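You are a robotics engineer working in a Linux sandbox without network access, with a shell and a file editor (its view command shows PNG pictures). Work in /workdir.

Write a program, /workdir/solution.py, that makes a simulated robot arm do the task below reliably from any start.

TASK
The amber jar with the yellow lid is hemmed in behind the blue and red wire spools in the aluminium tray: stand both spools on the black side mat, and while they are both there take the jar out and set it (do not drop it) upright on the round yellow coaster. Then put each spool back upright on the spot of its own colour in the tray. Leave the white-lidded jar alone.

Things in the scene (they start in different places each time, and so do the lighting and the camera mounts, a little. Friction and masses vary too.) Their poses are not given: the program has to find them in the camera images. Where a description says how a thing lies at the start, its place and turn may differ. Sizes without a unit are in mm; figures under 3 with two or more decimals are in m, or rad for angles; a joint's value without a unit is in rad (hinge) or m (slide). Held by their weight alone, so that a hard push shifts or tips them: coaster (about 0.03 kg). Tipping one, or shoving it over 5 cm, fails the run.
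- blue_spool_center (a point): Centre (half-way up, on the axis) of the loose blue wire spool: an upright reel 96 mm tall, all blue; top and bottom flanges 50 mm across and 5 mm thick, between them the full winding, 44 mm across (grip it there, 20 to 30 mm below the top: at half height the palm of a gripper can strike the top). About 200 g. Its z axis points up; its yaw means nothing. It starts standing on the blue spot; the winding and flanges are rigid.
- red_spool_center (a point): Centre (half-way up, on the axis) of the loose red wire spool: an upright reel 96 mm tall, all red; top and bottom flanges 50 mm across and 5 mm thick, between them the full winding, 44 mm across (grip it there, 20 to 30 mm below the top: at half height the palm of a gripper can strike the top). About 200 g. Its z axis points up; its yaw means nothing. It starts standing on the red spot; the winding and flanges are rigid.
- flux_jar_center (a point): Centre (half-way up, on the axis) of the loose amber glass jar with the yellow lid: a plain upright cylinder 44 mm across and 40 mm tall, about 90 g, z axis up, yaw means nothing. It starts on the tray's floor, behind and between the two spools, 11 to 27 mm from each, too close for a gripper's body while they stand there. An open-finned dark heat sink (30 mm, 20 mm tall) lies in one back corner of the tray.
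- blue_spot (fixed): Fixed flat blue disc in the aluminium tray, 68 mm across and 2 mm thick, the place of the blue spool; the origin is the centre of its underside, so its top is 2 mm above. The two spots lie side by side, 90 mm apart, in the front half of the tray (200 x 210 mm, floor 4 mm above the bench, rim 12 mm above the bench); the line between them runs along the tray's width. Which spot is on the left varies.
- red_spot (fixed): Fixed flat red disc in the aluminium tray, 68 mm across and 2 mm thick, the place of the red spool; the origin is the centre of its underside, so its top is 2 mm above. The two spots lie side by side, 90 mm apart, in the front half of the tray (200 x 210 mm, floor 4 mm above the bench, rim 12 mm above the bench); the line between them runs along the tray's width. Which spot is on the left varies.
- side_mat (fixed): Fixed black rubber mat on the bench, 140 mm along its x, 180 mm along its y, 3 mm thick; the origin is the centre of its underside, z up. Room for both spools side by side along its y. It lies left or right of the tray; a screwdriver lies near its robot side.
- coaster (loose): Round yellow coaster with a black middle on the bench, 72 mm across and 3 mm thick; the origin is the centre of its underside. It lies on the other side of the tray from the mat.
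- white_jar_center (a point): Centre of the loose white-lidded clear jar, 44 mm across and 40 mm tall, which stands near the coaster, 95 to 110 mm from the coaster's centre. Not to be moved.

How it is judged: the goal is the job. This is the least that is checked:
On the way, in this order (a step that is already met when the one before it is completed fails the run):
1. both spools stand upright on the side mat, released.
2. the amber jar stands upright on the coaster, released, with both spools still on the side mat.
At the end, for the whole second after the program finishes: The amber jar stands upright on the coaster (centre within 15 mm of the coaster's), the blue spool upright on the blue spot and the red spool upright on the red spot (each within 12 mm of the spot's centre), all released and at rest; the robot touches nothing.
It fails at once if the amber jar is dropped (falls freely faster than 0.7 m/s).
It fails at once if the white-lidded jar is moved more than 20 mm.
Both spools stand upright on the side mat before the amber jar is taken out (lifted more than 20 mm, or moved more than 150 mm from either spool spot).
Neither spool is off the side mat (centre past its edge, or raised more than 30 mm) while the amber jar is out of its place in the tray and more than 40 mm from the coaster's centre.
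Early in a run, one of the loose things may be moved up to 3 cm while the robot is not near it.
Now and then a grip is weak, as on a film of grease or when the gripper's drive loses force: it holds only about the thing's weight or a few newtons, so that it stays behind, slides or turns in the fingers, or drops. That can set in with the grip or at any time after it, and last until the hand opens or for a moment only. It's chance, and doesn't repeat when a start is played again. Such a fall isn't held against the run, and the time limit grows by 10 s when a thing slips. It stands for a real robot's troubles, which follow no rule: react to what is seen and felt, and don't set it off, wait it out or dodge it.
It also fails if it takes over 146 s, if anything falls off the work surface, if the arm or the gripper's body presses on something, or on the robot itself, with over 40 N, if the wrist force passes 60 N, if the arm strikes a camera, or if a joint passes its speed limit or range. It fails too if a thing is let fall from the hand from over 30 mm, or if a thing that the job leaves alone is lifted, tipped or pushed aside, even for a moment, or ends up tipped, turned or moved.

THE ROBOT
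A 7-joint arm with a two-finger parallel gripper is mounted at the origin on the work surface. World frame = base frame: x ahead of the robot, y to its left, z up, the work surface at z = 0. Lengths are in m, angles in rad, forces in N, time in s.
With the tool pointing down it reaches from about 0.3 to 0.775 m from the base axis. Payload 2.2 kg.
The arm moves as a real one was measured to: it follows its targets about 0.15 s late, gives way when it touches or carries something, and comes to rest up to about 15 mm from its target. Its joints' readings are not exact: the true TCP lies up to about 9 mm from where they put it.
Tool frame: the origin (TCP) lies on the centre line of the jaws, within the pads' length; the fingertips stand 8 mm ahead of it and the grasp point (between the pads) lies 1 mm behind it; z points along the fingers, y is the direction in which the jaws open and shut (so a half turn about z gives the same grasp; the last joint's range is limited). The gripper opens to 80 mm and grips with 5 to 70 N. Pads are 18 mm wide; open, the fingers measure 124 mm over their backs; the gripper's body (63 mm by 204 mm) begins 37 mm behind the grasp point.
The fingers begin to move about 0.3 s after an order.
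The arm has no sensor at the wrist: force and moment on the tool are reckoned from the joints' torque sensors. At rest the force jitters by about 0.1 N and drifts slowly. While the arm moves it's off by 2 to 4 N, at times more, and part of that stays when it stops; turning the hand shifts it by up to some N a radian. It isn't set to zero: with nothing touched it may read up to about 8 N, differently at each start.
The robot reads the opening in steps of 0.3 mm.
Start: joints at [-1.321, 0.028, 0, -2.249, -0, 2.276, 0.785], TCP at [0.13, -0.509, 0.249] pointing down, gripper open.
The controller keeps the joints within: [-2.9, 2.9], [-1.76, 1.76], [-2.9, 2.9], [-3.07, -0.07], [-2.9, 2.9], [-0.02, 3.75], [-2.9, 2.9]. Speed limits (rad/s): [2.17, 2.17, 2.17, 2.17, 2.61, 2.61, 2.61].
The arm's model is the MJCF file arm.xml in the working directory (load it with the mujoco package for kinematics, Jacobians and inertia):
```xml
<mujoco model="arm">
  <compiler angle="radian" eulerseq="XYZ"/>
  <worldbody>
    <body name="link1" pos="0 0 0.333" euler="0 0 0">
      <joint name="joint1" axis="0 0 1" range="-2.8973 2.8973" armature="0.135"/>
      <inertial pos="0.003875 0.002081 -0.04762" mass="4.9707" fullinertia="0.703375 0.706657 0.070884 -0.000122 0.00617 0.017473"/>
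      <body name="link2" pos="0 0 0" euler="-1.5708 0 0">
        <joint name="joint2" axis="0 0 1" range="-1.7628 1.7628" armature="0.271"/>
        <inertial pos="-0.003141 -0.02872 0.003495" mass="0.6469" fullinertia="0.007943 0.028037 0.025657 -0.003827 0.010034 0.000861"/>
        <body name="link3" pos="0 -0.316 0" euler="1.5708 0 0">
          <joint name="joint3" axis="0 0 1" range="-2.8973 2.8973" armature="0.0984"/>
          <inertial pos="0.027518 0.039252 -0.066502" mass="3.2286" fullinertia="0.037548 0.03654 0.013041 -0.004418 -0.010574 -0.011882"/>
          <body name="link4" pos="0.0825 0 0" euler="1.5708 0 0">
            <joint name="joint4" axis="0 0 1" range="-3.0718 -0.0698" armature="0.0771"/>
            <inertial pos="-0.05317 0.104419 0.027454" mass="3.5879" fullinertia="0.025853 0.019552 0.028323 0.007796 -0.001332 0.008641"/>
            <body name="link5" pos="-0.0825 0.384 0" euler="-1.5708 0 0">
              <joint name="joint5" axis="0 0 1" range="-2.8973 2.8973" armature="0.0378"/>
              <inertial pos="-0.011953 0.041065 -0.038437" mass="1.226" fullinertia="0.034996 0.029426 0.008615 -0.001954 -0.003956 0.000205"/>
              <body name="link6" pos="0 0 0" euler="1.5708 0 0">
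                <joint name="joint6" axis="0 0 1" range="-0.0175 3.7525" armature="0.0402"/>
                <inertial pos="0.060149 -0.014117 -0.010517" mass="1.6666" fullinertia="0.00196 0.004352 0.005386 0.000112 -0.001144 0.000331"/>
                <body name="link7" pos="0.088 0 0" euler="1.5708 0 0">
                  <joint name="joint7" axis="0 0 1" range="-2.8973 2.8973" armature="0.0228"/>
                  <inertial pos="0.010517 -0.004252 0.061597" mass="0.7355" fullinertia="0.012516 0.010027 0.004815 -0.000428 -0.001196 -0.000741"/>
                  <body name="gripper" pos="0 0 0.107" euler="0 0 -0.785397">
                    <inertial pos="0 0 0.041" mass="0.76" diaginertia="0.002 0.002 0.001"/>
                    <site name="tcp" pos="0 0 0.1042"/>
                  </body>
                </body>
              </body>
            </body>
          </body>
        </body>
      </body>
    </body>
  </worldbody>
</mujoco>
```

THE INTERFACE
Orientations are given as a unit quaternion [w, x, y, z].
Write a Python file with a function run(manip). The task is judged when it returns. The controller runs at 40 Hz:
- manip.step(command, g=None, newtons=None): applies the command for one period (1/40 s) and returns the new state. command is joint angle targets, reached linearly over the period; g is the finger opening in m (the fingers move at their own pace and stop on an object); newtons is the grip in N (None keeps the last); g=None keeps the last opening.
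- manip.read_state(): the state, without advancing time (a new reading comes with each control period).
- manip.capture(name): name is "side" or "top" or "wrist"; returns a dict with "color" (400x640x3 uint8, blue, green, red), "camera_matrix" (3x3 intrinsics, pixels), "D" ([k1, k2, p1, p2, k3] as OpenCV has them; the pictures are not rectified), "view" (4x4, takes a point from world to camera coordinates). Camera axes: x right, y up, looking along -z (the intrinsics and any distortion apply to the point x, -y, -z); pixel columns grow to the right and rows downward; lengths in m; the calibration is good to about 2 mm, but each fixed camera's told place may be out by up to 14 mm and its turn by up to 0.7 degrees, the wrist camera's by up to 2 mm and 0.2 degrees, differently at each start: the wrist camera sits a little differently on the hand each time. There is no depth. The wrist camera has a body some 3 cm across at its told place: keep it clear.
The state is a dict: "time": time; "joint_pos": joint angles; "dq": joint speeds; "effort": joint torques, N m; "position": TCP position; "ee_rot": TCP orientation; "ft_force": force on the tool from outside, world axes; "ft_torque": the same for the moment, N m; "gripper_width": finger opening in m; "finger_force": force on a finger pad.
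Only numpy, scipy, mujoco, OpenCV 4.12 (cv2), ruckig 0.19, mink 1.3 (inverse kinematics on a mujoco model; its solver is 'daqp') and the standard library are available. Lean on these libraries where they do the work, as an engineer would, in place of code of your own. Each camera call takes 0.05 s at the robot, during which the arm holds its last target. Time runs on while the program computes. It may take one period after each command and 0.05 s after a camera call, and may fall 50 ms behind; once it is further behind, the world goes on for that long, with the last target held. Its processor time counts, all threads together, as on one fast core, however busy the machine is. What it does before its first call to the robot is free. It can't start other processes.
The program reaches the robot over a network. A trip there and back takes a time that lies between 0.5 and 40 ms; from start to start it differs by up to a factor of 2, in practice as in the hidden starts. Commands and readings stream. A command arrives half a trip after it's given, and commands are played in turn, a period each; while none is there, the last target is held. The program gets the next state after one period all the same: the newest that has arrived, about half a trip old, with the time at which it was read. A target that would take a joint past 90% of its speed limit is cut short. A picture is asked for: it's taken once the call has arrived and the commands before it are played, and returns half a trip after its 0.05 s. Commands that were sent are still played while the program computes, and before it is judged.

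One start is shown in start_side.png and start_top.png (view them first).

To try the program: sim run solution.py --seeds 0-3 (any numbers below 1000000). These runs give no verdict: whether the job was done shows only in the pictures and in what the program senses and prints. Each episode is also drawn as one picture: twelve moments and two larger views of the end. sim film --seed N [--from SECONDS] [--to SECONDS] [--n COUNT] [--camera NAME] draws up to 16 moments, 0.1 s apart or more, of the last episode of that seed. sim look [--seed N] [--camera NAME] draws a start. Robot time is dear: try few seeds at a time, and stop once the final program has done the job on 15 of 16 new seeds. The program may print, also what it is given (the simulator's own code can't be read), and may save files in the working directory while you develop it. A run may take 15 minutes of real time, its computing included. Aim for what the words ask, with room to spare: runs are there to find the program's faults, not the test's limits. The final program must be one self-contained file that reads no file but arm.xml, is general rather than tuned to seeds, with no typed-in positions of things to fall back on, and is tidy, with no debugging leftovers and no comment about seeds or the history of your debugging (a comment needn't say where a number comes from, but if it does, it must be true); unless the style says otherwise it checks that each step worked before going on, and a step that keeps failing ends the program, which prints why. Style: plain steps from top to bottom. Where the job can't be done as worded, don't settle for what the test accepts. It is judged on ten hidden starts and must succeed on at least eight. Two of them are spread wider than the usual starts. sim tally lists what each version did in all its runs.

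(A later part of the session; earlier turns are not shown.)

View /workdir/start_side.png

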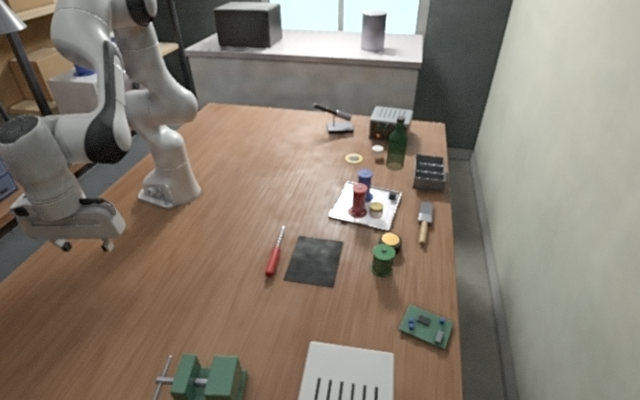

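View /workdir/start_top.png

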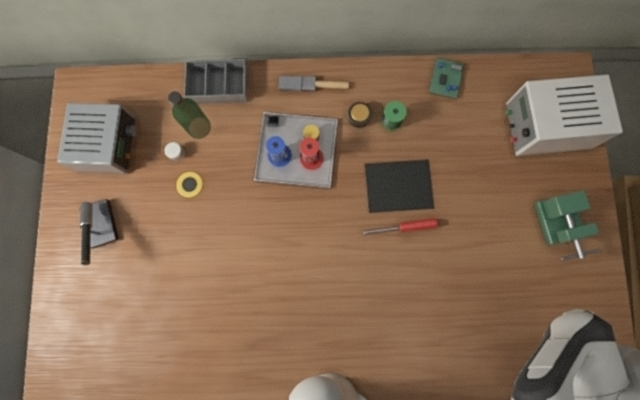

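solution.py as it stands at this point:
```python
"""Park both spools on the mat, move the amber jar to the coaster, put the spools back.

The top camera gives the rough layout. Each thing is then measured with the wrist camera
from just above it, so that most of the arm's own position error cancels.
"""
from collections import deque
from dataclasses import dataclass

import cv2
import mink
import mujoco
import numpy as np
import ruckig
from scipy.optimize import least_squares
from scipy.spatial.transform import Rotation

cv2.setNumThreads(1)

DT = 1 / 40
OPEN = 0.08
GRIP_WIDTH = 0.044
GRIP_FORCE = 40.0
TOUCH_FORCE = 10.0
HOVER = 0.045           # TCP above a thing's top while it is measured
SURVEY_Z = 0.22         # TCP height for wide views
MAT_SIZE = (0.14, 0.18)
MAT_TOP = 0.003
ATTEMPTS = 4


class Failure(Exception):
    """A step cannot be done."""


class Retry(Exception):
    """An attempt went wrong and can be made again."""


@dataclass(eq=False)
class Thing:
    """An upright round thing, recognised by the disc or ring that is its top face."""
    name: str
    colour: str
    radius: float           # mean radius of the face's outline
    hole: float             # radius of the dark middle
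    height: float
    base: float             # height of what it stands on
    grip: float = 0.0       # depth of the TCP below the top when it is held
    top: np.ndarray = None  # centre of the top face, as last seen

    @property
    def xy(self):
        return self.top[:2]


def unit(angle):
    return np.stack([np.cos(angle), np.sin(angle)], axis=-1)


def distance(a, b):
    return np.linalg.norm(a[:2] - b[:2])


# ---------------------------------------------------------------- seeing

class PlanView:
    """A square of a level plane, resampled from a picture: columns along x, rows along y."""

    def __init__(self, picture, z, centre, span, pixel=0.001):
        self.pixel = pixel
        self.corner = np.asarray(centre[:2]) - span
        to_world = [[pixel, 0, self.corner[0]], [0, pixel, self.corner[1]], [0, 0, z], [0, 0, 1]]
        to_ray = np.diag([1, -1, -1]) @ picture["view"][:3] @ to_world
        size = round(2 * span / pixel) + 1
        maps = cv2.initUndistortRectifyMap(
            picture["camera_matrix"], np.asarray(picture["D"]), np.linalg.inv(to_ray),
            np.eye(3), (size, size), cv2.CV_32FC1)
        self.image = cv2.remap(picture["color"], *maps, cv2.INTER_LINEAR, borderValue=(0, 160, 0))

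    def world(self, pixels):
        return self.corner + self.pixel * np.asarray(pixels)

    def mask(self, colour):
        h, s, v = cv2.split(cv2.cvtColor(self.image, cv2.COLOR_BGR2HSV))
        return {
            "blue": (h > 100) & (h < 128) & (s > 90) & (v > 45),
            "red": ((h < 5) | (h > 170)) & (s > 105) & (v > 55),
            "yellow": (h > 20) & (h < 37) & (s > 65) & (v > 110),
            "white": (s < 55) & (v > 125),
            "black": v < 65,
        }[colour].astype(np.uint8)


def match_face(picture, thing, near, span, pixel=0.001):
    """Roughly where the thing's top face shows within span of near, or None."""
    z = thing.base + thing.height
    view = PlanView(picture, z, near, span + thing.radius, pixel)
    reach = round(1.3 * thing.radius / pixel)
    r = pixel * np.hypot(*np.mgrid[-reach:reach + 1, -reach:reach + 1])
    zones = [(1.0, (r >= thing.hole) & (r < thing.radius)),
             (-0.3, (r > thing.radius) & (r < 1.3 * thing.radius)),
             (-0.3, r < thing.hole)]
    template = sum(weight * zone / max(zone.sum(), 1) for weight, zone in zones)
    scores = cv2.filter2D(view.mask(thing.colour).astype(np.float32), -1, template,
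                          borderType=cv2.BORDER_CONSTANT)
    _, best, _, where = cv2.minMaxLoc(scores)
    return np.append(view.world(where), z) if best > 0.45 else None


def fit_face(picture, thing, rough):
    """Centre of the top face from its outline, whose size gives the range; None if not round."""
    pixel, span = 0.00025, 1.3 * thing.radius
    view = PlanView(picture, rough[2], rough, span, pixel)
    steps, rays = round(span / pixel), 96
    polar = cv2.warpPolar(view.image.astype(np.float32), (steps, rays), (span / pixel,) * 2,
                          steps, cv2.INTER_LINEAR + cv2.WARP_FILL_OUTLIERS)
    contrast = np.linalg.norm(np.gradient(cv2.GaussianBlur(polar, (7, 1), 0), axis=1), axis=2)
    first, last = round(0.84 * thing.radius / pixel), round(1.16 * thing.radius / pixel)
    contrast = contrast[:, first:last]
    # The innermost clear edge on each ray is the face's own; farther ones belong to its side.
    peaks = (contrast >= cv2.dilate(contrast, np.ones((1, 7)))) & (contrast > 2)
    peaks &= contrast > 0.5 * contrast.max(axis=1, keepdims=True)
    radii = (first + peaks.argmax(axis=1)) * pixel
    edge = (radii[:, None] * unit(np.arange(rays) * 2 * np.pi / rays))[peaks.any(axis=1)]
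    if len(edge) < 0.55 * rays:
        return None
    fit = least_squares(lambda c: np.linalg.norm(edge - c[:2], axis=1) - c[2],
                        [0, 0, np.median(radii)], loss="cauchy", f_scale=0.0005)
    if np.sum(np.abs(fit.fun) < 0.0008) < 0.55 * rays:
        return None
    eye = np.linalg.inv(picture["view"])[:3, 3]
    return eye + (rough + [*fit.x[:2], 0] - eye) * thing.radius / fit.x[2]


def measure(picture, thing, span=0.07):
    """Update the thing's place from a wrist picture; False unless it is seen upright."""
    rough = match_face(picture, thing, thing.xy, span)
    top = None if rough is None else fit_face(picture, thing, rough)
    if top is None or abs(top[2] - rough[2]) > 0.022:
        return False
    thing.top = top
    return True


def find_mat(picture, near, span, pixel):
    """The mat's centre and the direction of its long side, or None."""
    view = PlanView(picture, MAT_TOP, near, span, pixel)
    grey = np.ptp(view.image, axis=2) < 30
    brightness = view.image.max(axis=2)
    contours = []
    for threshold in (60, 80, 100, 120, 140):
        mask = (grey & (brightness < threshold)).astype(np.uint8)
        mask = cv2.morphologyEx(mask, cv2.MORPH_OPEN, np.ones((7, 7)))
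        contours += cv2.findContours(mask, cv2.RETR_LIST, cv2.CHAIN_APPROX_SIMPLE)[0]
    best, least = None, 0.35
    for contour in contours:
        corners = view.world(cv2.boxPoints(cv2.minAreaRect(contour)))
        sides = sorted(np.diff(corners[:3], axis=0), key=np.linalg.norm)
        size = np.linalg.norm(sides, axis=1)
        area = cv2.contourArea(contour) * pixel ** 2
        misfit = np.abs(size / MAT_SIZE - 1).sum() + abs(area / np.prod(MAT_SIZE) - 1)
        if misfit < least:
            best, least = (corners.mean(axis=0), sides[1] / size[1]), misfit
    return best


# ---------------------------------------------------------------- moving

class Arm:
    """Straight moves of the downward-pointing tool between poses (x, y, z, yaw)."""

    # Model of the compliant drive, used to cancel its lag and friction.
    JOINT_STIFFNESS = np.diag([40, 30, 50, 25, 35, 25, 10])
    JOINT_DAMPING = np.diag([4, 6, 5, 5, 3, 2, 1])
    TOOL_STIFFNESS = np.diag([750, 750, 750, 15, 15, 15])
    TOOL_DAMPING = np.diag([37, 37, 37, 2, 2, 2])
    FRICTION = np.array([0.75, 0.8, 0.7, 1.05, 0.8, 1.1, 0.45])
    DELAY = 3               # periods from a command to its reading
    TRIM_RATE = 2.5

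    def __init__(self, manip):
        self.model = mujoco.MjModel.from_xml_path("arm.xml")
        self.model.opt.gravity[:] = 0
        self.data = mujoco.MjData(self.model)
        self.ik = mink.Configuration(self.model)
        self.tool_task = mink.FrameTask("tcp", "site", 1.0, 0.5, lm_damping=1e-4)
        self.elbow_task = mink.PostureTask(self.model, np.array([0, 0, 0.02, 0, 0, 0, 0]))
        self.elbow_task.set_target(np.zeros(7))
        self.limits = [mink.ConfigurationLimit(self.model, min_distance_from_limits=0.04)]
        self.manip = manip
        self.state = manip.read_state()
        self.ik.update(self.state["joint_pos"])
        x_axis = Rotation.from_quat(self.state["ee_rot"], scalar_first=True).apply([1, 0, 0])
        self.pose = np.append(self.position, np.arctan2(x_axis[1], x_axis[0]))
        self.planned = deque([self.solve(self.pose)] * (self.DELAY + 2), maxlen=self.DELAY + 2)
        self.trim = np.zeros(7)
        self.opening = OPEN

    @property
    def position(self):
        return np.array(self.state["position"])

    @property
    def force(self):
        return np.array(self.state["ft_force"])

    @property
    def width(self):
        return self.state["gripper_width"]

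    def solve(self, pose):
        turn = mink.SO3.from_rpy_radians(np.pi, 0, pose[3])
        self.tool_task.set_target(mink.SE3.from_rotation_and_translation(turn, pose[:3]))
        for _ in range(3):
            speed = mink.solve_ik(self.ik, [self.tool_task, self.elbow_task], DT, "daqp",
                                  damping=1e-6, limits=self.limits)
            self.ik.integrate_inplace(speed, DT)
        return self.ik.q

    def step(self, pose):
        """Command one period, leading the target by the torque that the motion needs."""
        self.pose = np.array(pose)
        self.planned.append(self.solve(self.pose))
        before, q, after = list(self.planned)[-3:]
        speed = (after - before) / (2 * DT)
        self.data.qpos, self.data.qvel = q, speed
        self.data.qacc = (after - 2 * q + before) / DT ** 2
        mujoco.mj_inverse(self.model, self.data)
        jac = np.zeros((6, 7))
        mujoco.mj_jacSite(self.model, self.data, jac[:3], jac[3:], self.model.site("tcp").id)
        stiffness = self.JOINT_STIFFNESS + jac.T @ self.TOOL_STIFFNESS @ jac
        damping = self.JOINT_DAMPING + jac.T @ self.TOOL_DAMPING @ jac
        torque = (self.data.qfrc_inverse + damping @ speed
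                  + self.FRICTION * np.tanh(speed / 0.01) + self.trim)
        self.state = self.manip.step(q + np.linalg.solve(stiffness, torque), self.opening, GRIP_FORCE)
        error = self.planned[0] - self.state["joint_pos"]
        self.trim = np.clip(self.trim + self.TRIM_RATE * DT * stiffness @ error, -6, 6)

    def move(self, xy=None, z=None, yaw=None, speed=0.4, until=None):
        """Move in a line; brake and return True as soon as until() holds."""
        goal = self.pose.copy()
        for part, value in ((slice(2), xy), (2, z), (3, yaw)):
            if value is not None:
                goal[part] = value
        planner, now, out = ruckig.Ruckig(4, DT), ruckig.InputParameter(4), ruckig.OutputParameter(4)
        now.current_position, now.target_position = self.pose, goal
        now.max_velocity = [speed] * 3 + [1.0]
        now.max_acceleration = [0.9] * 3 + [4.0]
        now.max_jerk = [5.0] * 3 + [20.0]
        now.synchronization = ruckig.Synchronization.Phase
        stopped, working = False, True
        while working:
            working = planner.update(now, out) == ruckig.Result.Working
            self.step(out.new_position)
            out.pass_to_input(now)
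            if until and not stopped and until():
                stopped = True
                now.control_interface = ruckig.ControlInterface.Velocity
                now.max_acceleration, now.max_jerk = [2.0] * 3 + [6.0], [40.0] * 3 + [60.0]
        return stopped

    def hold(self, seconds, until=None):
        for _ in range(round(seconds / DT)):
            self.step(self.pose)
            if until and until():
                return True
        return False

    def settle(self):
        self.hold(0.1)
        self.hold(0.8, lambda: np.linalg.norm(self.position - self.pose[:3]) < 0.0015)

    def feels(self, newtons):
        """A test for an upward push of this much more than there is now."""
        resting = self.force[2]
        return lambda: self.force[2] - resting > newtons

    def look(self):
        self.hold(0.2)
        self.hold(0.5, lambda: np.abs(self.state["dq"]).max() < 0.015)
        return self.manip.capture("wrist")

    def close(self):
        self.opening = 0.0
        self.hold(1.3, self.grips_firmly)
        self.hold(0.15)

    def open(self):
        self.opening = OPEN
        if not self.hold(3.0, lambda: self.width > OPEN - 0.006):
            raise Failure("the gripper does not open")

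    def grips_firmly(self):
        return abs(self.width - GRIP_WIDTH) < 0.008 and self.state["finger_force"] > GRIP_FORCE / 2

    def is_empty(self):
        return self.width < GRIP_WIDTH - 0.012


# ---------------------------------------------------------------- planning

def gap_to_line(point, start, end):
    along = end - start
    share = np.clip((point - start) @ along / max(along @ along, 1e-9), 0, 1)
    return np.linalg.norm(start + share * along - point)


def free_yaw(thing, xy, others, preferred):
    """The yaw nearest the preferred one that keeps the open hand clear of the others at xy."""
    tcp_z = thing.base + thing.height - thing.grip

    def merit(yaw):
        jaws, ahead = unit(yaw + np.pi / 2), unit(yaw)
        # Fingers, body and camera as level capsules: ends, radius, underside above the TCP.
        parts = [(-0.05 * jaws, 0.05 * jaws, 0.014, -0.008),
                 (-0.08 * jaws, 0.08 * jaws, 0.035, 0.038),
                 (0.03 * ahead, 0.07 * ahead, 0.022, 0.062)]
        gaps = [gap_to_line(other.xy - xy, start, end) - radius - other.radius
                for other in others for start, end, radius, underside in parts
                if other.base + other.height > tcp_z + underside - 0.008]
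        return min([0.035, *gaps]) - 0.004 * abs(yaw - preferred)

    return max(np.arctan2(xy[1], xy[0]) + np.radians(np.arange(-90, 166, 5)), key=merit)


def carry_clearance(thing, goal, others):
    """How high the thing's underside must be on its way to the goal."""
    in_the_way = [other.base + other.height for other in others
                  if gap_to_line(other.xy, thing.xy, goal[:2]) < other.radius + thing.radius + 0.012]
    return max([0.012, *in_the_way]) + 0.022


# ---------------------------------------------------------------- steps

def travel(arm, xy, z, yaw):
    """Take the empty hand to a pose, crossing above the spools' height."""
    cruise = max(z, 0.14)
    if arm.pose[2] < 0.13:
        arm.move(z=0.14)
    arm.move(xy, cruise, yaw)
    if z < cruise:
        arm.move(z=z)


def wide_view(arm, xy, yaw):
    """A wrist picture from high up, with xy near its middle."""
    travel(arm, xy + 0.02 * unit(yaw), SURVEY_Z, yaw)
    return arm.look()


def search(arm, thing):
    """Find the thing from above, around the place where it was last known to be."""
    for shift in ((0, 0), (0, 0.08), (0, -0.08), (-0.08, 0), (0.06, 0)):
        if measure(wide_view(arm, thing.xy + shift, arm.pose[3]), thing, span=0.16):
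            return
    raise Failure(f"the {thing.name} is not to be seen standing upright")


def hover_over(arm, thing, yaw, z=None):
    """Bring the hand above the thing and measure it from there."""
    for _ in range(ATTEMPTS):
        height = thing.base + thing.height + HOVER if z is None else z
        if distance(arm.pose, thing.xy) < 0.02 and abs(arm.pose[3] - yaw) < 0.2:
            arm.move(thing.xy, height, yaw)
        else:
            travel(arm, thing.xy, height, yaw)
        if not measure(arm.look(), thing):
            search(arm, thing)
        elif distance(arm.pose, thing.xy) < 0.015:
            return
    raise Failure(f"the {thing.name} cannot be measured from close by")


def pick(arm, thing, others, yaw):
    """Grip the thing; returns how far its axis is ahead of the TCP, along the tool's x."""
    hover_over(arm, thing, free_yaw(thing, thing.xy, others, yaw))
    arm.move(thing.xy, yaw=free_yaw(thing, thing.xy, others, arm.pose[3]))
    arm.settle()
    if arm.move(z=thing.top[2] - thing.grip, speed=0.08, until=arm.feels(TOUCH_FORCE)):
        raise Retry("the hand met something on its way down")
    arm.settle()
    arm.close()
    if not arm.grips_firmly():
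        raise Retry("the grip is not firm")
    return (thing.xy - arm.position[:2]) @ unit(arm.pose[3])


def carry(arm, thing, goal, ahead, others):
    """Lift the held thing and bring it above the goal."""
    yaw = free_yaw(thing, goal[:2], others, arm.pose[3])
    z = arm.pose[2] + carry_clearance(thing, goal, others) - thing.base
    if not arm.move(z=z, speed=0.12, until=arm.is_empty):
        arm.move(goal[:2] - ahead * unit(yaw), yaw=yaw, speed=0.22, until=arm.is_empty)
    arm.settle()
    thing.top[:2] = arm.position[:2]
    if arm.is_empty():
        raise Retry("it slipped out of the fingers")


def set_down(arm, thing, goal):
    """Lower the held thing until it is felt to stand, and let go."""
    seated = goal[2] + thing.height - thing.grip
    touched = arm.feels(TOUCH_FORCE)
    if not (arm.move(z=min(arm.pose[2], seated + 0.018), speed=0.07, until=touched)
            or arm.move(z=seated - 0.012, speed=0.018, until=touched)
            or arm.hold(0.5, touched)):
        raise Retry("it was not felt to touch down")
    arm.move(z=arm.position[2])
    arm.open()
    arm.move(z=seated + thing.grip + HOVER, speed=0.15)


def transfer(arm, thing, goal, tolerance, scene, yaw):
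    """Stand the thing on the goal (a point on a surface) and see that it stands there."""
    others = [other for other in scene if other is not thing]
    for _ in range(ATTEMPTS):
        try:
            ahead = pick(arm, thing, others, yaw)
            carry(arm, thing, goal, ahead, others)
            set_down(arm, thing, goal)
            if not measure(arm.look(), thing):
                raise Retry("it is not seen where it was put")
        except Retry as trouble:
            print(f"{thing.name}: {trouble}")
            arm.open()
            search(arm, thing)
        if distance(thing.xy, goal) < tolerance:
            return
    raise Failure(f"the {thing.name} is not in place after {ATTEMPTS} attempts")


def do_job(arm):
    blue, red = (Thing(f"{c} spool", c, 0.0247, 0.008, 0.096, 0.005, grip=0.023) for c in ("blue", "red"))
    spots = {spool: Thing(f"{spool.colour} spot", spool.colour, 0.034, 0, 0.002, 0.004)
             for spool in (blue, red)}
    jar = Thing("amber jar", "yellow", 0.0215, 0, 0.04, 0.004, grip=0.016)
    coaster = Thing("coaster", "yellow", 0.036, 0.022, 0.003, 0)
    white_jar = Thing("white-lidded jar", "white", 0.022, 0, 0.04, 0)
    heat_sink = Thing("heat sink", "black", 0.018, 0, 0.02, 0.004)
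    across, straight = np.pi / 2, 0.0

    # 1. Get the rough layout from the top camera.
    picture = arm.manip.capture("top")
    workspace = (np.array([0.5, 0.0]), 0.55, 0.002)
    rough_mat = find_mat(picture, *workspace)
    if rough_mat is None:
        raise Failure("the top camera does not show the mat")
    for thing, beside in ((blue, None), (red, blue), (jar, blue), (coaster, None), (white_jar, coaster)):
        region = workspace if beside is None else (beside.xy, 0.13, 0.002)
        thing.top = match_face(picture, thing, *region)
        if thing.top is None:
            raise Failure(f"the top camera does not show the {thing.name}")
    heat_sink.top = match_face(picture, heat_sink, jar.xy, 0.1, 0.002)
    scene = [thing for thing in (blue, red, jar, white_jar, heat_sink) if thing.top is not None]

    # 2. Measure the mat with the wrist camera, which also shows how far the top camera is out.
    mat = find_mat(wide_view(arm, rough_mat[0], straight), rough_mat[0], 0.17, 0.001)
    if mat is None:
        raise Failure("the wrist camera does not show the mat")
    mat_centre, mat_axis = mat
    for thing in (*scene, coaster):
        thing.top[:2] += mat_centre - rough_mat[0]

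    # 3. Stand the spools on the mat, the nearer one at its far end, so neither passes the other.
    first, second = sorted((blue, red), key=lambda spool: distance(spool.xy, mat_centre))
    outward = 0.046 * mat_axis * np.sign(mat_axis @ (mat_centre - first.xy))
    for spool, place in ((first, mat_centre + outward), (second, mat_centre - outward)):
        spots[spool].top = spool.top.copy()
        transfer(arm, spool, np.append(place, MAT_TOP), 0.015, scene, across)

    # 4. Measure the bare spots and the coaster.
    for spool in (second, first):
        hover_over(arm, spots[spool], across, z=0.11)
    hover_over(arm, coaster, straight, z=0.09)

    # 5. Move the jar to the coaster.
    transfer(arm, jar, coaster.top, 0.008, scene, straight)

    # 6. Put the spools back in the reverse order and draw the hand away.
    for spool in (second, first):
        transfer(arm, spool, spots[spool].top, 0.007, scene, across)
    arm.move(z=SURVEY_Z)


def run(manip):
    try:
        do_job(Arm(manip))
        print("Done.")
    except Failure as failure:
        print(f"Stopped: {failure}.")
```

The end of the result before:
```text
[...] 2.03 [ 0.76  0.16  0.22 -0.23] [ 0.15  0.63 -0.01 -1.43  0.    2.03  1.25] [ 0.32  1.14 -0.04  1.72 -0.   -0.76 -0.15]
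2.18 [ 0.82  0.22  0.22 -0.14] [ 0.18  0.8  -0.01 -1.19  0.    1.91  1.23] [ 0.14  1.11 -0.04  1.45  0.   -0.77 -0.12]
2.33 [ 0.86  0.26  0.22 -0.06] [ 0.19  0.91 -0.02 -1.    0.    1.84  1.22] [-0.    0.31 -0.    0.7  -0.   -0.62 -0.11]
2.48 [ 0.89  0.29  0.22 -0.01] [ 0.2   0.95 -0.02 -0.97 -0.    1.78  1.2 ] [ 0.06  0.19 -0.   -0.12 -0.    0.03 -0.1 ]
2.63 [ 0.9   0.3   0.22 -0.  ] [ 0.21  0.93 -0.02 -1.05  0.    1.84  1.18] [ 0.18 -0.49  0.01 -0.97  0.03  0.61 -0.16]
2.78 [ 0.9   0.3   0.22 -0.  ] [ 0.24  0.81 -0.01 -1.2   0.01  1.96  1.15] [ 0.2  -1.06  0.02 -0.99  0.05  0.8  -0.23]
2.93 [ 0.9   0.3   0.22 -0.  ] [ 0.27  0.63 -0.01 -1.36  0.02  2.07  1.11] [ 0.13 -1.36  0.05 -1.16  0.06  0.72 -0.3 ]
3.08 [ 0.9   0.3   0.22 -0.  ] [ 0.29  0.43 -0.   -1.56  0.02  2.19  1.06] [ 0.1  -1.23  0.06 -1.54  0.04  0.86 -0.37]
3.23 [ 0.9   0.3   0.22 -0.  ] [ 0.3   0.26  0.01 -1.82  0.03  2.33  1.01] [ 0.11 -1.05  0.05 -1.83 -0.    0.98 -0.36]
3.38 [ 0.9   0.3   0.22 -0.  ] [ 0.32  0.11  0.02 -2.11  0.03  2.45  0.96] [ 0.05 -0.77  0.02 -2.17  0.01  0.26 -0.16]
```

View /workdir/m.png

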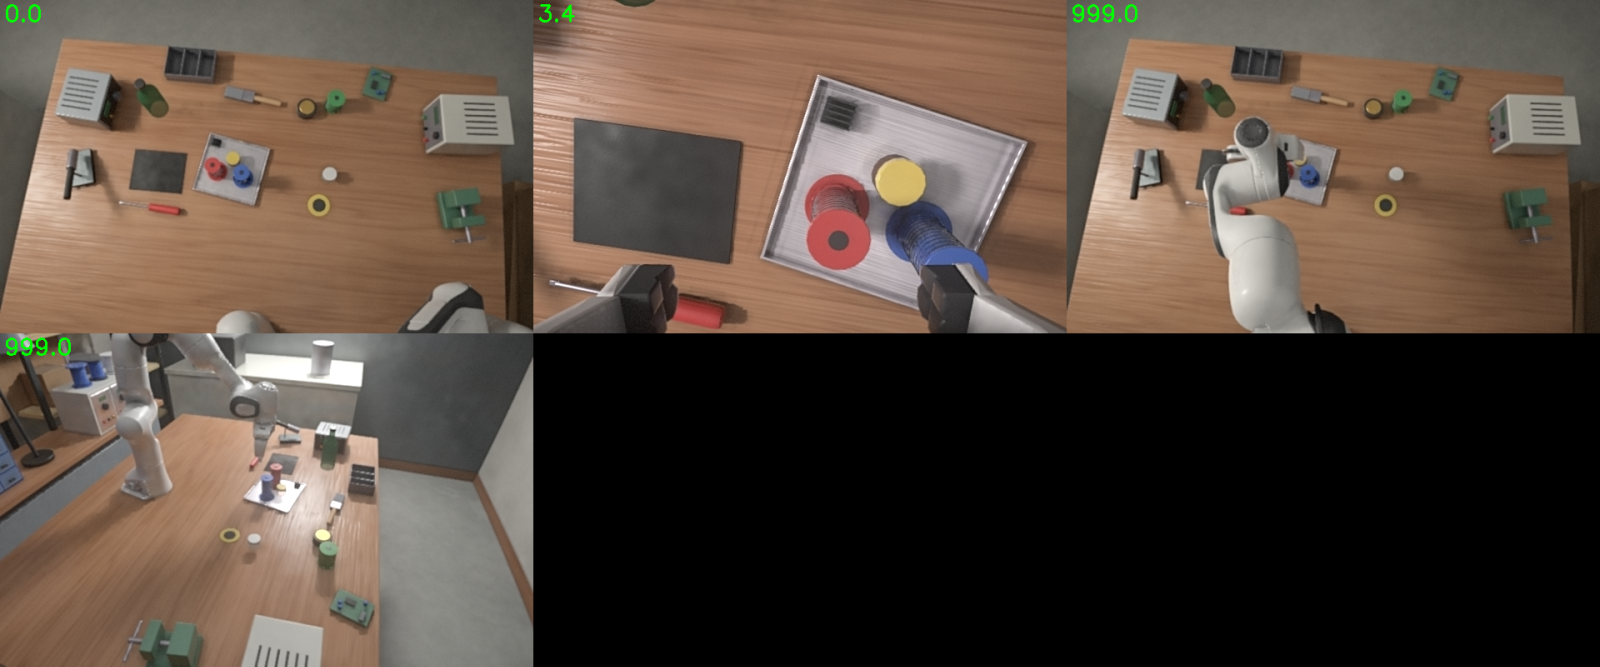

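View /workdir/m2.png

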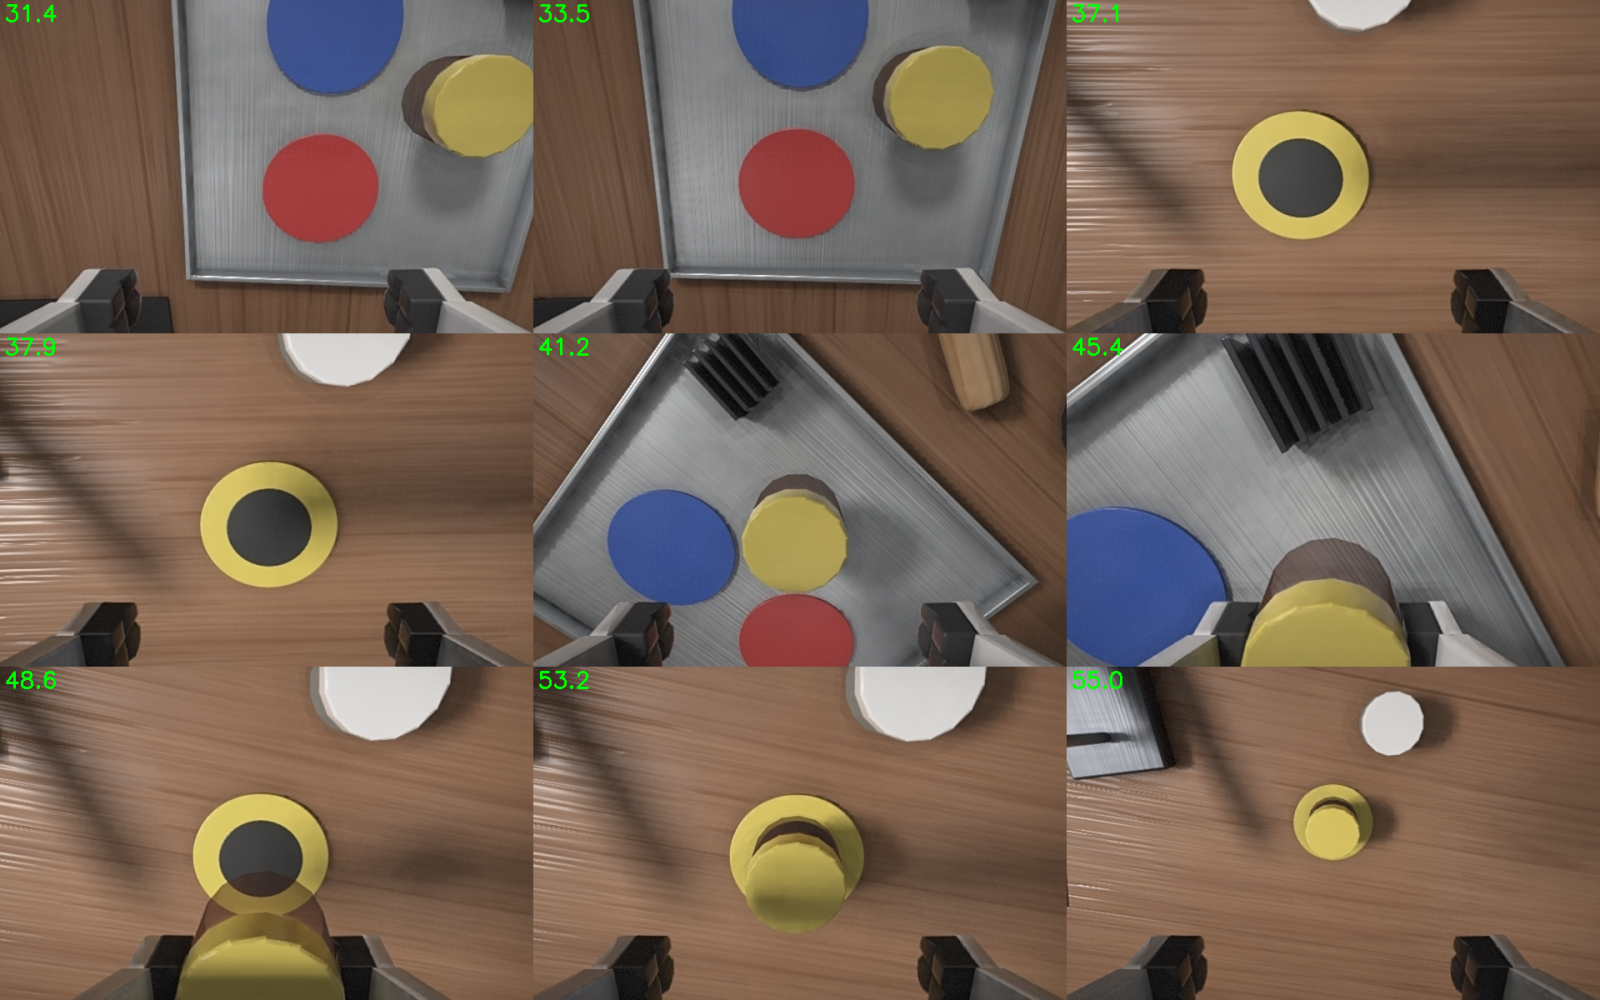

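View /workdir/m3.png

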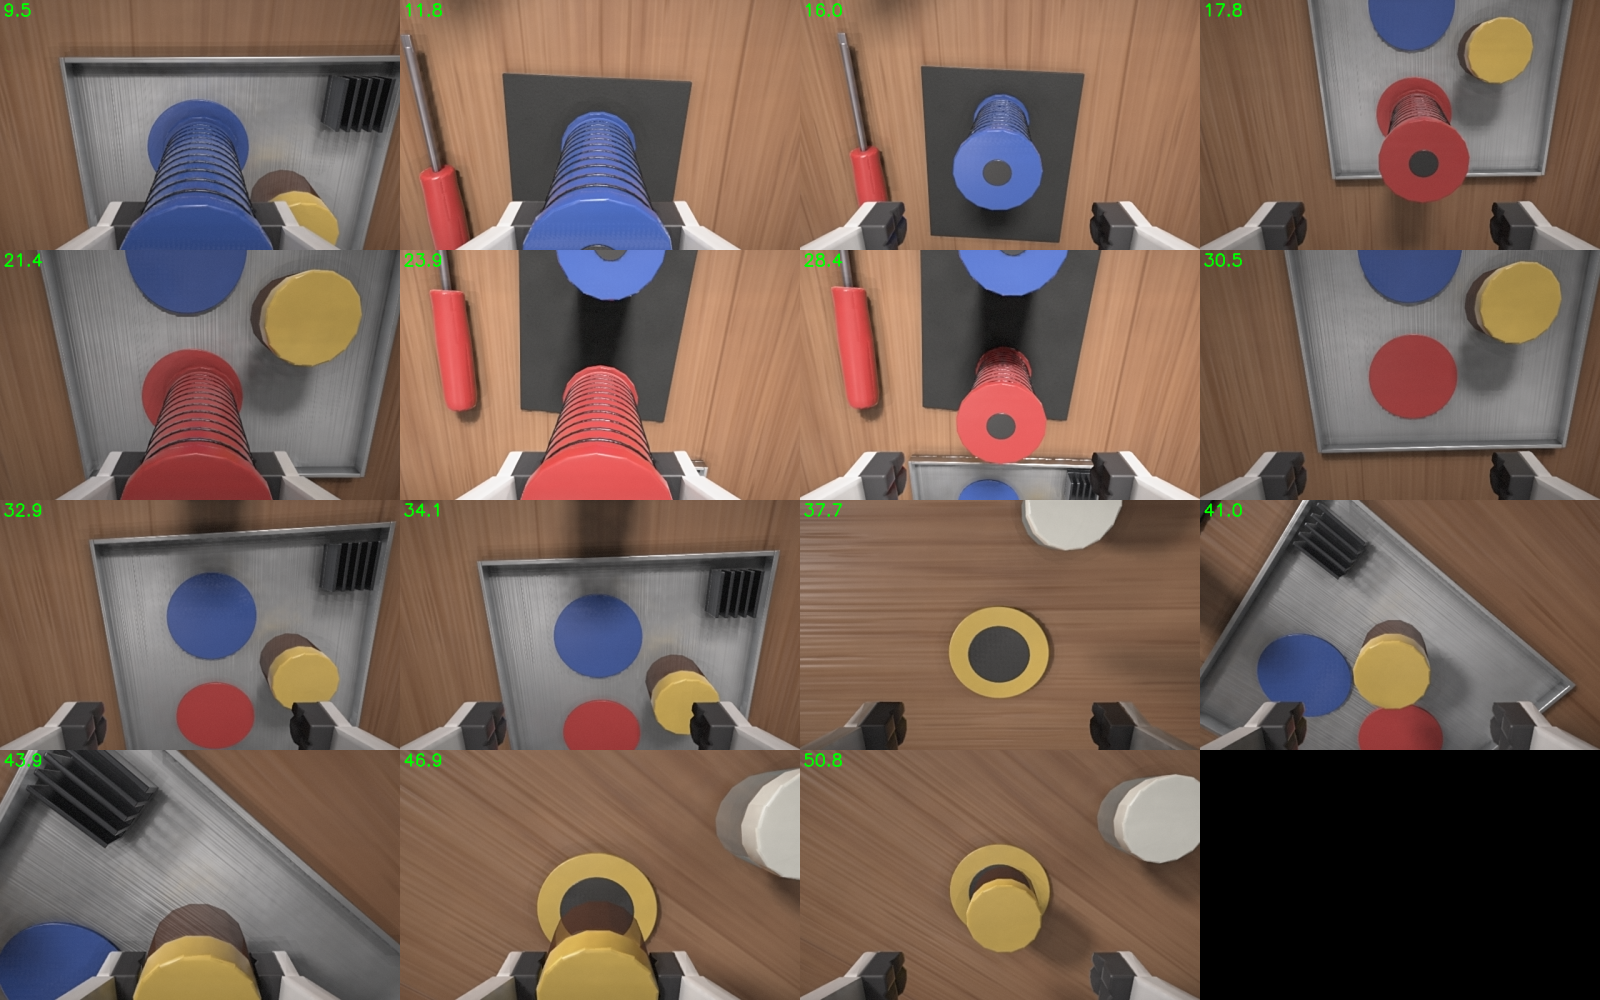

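```bash
cd /workdir; python - <<'E'
s=open('solution.py').read()
def rep(a,b):
    global s
    assert s.count(a)==1,a
    s=s.replace(a,b)
def between(a,b,new):
    global s
    i=s.index(a);j=s.index(b,i);s=s[:i]+new+s[j:]
rep("MAT_SIZE =","REACH = (0.27, 0.78)\nMAT_SIZE =")
rep('''# ---------------------------------------------------------------- seeing''','''def in_reach(xy):
    return REACH[0] < np.linalg.norm(xy) < REACH[1]


# ---------------------------------------------------------------- seeing''')
rep("if misfit < least:","if misfit < least and in_reach(corners.mean(axis=0)):")
rep('''        planner, now, out =''','''        if not in_reach(goal[:2]):
            raise Failure(f"the place {goal[:2].round(2)} is out of reach")
        planner, now, out =''')
between("def fit_face","def find_mat",'''def fit_outline(picture, centre, radius):
    """The circle near the given one that follows edges: share of it on edges, centre, radius."""
    pixel, span, rays = 0.00025, 1.3 * radius, 96
    view = PlanView(picture, centre[2], centre, span, pixel)
    steps = round(span / pixel)
    polar = cv2.warpPolar(view.image.astype(np.float32), (steps, rays), (span / pixel,) * 2,
                          steps, cv2.INTER_LINEAR + cv2.WARP_FILL_OUTLIERS)
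    contrast = np.linalg.norm(np.gradient(cv2.GaussianBlur(polar, (7, 1), 0), axis=1), axis=2)
    first, last = round(0.84 * radius / pixel), round(1.16 * radius / pixel)
    contrast = contrast[:, first:last]
    # The innermost clear edge on each ray is the face's own; farther ones belong to its side.
    peaks = (contrast >= cv2.dilate(contrast, np.ones((1, 7)))) & (contrast > 2)
    peaks &= contrast > 0.5 * contrast.max(axis=1, keepdims=True)
    radii = (first + peaks.argmax(axis=1)) * pixel
    edge = (radii[:, None] * unit(np.arange(rays) * 2 * np.pi / rays))[peaks.any(axis=1)]
    if len(edge) < rays / 2:
        return 0.0, centre, radius
    fit = least_squares(lambda c: np.linalg.norm(edge - c[:2], axis=1) - c[2],
                        [0, 0, radius], loss="cauchy", f_scale=0.0005, xtol=1e-4)
    return np.sum(np.abs(fit.fun) < 0.0008) / rays, centre + [*fit.x[:2], 0], fit.x[2]


def shows_face(picture, thing, top):
    """Whether the colours at this place are those of the thing's top face."""
    view = PlanView(picture, top[2], top, thing.radius)
    mask = view.mask(thing.colour)
    r = np.hypot(*(view.pixel * np.indices(mask.shape) - thing.radius))
    if thing.hole and mask[r < 0.8 * thing.hole].mean() > 0.5:
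        return False
    return mask[(r >= thing.hole) & (r < thing.radius)].mean() > 0.55


def measure(picture, thing, span=0.07):
    """Update the thing's place from a wrist picture; False unless it is seen upright."""
    rough = match_face(picture, thing, thing.xy, span)
    if rough is None:
        return False
    nearby = rough[:2] + 0.005 * unit(np.arange(6) * np.pi / 3)
    eye = np.linalg.inv(picture["view"])[:3, 3]
    best, found = 0.55, False
    for guess in (rough[:2], thing.xy, *nearby):
        _, centre, _ = fit_outline(picture, np.append(guess, rough[2]), thing.radius)
        share, centre, radius = fit_outline(picture, centre, thing.radius)
        top = eye + (centre - eye) * thing.radius / radius  # the apparent size gives the range
        if share > best and abs(top[2] - rough[2]) < 0.022 and shows_face(picture, thing, top):
            best, found, thing.top = share, True, top
        if best > 0.85:
            break
    return found


''')
between("def travel","def pick",'''def travel(arm, xy, z, yaw):
    """Take the empty hand to a pose: up first, and above the spools' height unless it is near."""
    near = distance(arm.pose, xy) < 0.02 and abs(arm.pose[3] - yaw) < 0.2
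    safe = min(z, CRUISE_Z) if near else CRUISE_Z
    if arm.pose[2] < safe - 0.005:
        arm.move(z=safe, speed=0.2)
    arm.move(xy, max(z, safe), yaw)
    if z < safe:
        arm.move(z=z)


def wide_view(arm, xy, yaw):
    """A wrist picture from high above xy."""
    travel(arm, xy, SURVEY_Z, yaw)
    return arm.look()


def survey(arm, things, yaw):
    """Bring the places of neighbouring things up to date, as far as one wide view shows them."""
    picture = wide_view(arm, np.mean([thing.xy for thing in things], axis=0), yaw)
    for thing in things:
        measure(picture, thing)


def search(arm, thing):
    """Find the thing from above, around the place where it was last known to be."""
    for xy in thing.xy + np.array([(0, 0), (0, 0.1), (0, -0.1), (-0.08, 0), (0.05, 0)]):
        if in_reach(xy) and measure(wide_view(arm, xy, arm.pose[3]), thing, span=0.16):
            return
    raise Failure(f"the {thing.name} is not to be seen upright")


def hover_over(arm, thing, yaw):
    """Bring the hand above the thing and measure it from there."""
    for _ in range(ATTEMPTS):
        travel(arm, thing.xy, max(thing.base + thing.height + HOVER, LOWEST_HOVER), yaw)
        if not measure(arm.look(), thing):
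            search(arm, thing)
        elif distance(arm.pose, thing.xy) < 0.015:
            return
    raise Failure(f"the {thing.name} cannot be measured from close by")


''')
rep("SURVEY_Z = 0.22 ","LOWEST_HOVER = 0.085\nCRUISE_Z = 0.14         # TCP height at which the empty hand clears the spools\nSURVEY_Z = 0.22 ")
rep('''            search(arm, thing)
        if distance(thing.xy, goal)''','''            hover_over(arm, thing, arm.pose[3])
        if distance(thing.xy, goal)''')
rep("min([0.035, *gaps]) - 0.004","min([0.025, *gaps]) - 0.008")
between("        spots[spool].top = spool.top.copy()","    # 6.",'''        survey(arm, [first, second, jar] if spool is first else [second, jar], across)
        spots[spool].top = spool.top.copy()
        transfer(arm, spool, np.append(place, MAT_TOP), 0.015, scene, across)

    # 4. Measure the bare spots and the coaster.
    for spool in (first, second):
        hover_over(arm, spots[spool], across)
    survey(arm, [coaster, white_jar], straight)
    hover_over(arm, coaster, straight)

    # 5. Move the jar to the coaster, and once more if the coaster has shifted meanwhile.
    transfer(arm, jar, coaster.top, 0.008, scene, straight)
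    coaster.hole = 0  # now hidden by the jar
    hover_over(arm, coaster, arm.pose[3])
    if distance(jar.xy, coaster.xy) > 0.01:
        transfer(arm, jar, coaster.top, 0.008, scene, straight)

''')
open('solution.py','w').write(s)
E
cat > off3.py <<'E'
from solution import *
import pickle,glob,time,re
np.set_printoptions(precision=1,suppress=True,linewidth=200)
mk=lambda:{"blue spool":Thing("b","blue",.0247,.008,.096,.005),"red spool":Thing("r","red",.0247,.008,.096,.005),"amber jar":Thing("j","yellow",.0215,0,.04,.004),"coaster":Thing("c","yellow",.036,.022,.003,0),"blue spot":Thing("","blue",.034,0,.002,.004),"red spot":Thing("","red",.034,0,.002,.004),"white-lidded jar":Thing("","white",.022,0,.04,0)}
def col(p,th):
    v=PlanView(p,th.top[2],th.top,th.radius);h=cv2.cvtColor(v.image,cv2.COLOR_BGR2HSV).astype(int);h[...,0]=(h[...,0]+20)%180-20
    r=np.hypot(*(v.pixel*np.indices(h.shape[:2])-th.radius));return np.percentile(h[(r>th.hole*1.15)&(r<th.radius*.88)],[10,90],axis=0)
C={}
for f in sorted(glob.glob('d/r*.pkl')):
    L,P,E=pickle.load(open(f,'rb'));top=P[0][2];W=(np.array([.5,0]),.55,.002)
    out=[f,find_mat(top,*W)[0]*1000];T=mk()
    for n,b in (('blue spool',0),('red spool','blue spool'),('amber jar','blue spool'),('coaster',0),('white-lidded jar','coaster')):
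        T[n].top=match_face(top,T[n],*((T[b].xy,.13,.002) if b else W));C.setdefault('top '+n,[]).append(col(top,T[n]))
    C.setdefault('top wood',[]).append(col(top,Thing('','',.08,0,0,0,top=np.array([.22,0,0]))))
    for e in E:
        m=re.match(r'(\S+) measure (.*) (True|False) top \[(.*?)\]',e)
        if not m: continue
        t=float(m[1]);p=min(P,key=lambda x:abs(x[0]-t))[2];th=mk()[m[2]];old=np.array(m[4].split(),float)/1000;th.top=old+[.003,-.003,0]
        ok=measure(p,th)
        if not ok or np.linalg.norm(th.top-old)>.0015: out.append((t,m[2],ok,(th.top-old)*1000))
        if ok: C.setdefault(m[2],[]).append(col(p,th))
        if m[2]=='coaster': co=th
        if m[2]=='amber jar' and t>42 and distance(co.xy,th.xy)<.02:
            o=co.top.copy();co.hole=0;out.append(('cov',measure(p,co),(co.top-o)*1000))
    print(*out)
for n,v in C.items(): v=np.array(v);print(n,v[:,0].min(0),v[:,1].max(0))
E
python off3.py; for s in $(seq 8 23); do sim look --seed $s --camera top; done >looks.txt; python -c "
import cv2,numpy as np
I=[cv2.imread(l.split()[1])[30:330,70:550] for l in open('looks.txt')]
cv2.imwrite('m.png',np.vstack([np.hstack(I[k:k+4]) for k in (0,4,8,12)]))"
```

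View /workdir/m.png

```text
d/r13571.pkl [442.4 330.7] (50.8, 'amber jar', True, array([-0.7, -0.8, -1.4])) ('cov', True, array([ 0.5, -0.1,  0.2]))
d/r21705.pkl [ 370.9 -226.4] ('cov', True, array([ 0.2, -0.5,  0.4]))
d/r26720.pkl [401.8 239.5] ('cov', True, array([ 0. , -0. ,  0.2]))
d/r5649.pkl [480. 360.]
d/r72498.pkl [468.5 348.9] ('cov', True, array([-0. , -0. ,  0.2]))
d/r75508.pkl [449.7 286.5] (52.5, 'amber jar', True, array([-1.5, -0.6, -2.2])) ('cov', True, array([ 0.3,  0.2, -0.2]))
d/r86382.pkl [ 458.5 -201.1] (53.2, 'amber jar', True, array([ 1.1,  1.3, -3.5])) ('cov', True, array([ 0.1, -0.2,  0.8])) (55.0, 'amber jar', True, array([-0.5, -0.1, -2.7])) ('cov', True, array([ 3.9, -2.1, -1.2]))
top blue spool [111.  97.  62.] [115.  155.1 175. ]
top red spool [  0. 118.  84.] [  2. 172. 191.]
top amber jar [ 22.  97. 144.] [ 27. 141. 205.]
top coaster [ 21.  93. 177.] [ 27. 125. 231.]
top white-lidded jar [ 13.   8. 167.] [ 38.  30. 230.]
top wood [ 12. 102. 130.] [ 14. 125. 168.]
blue spool [111. 119. 131.] [113. 157. 233.]
red spool [  0. 124. 123.] [  1. 163. 245.]
red spot [  0. 134. 144.] [  1.  161.  188.1]
blue spot [112. 119.  99.] [114. 154. 164.]
coaster [ 21.  126.  146.1] [ 27. 142. 227.]
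amber jar [ 21.  123.  106.3] [ 27. 144. 218.]
```

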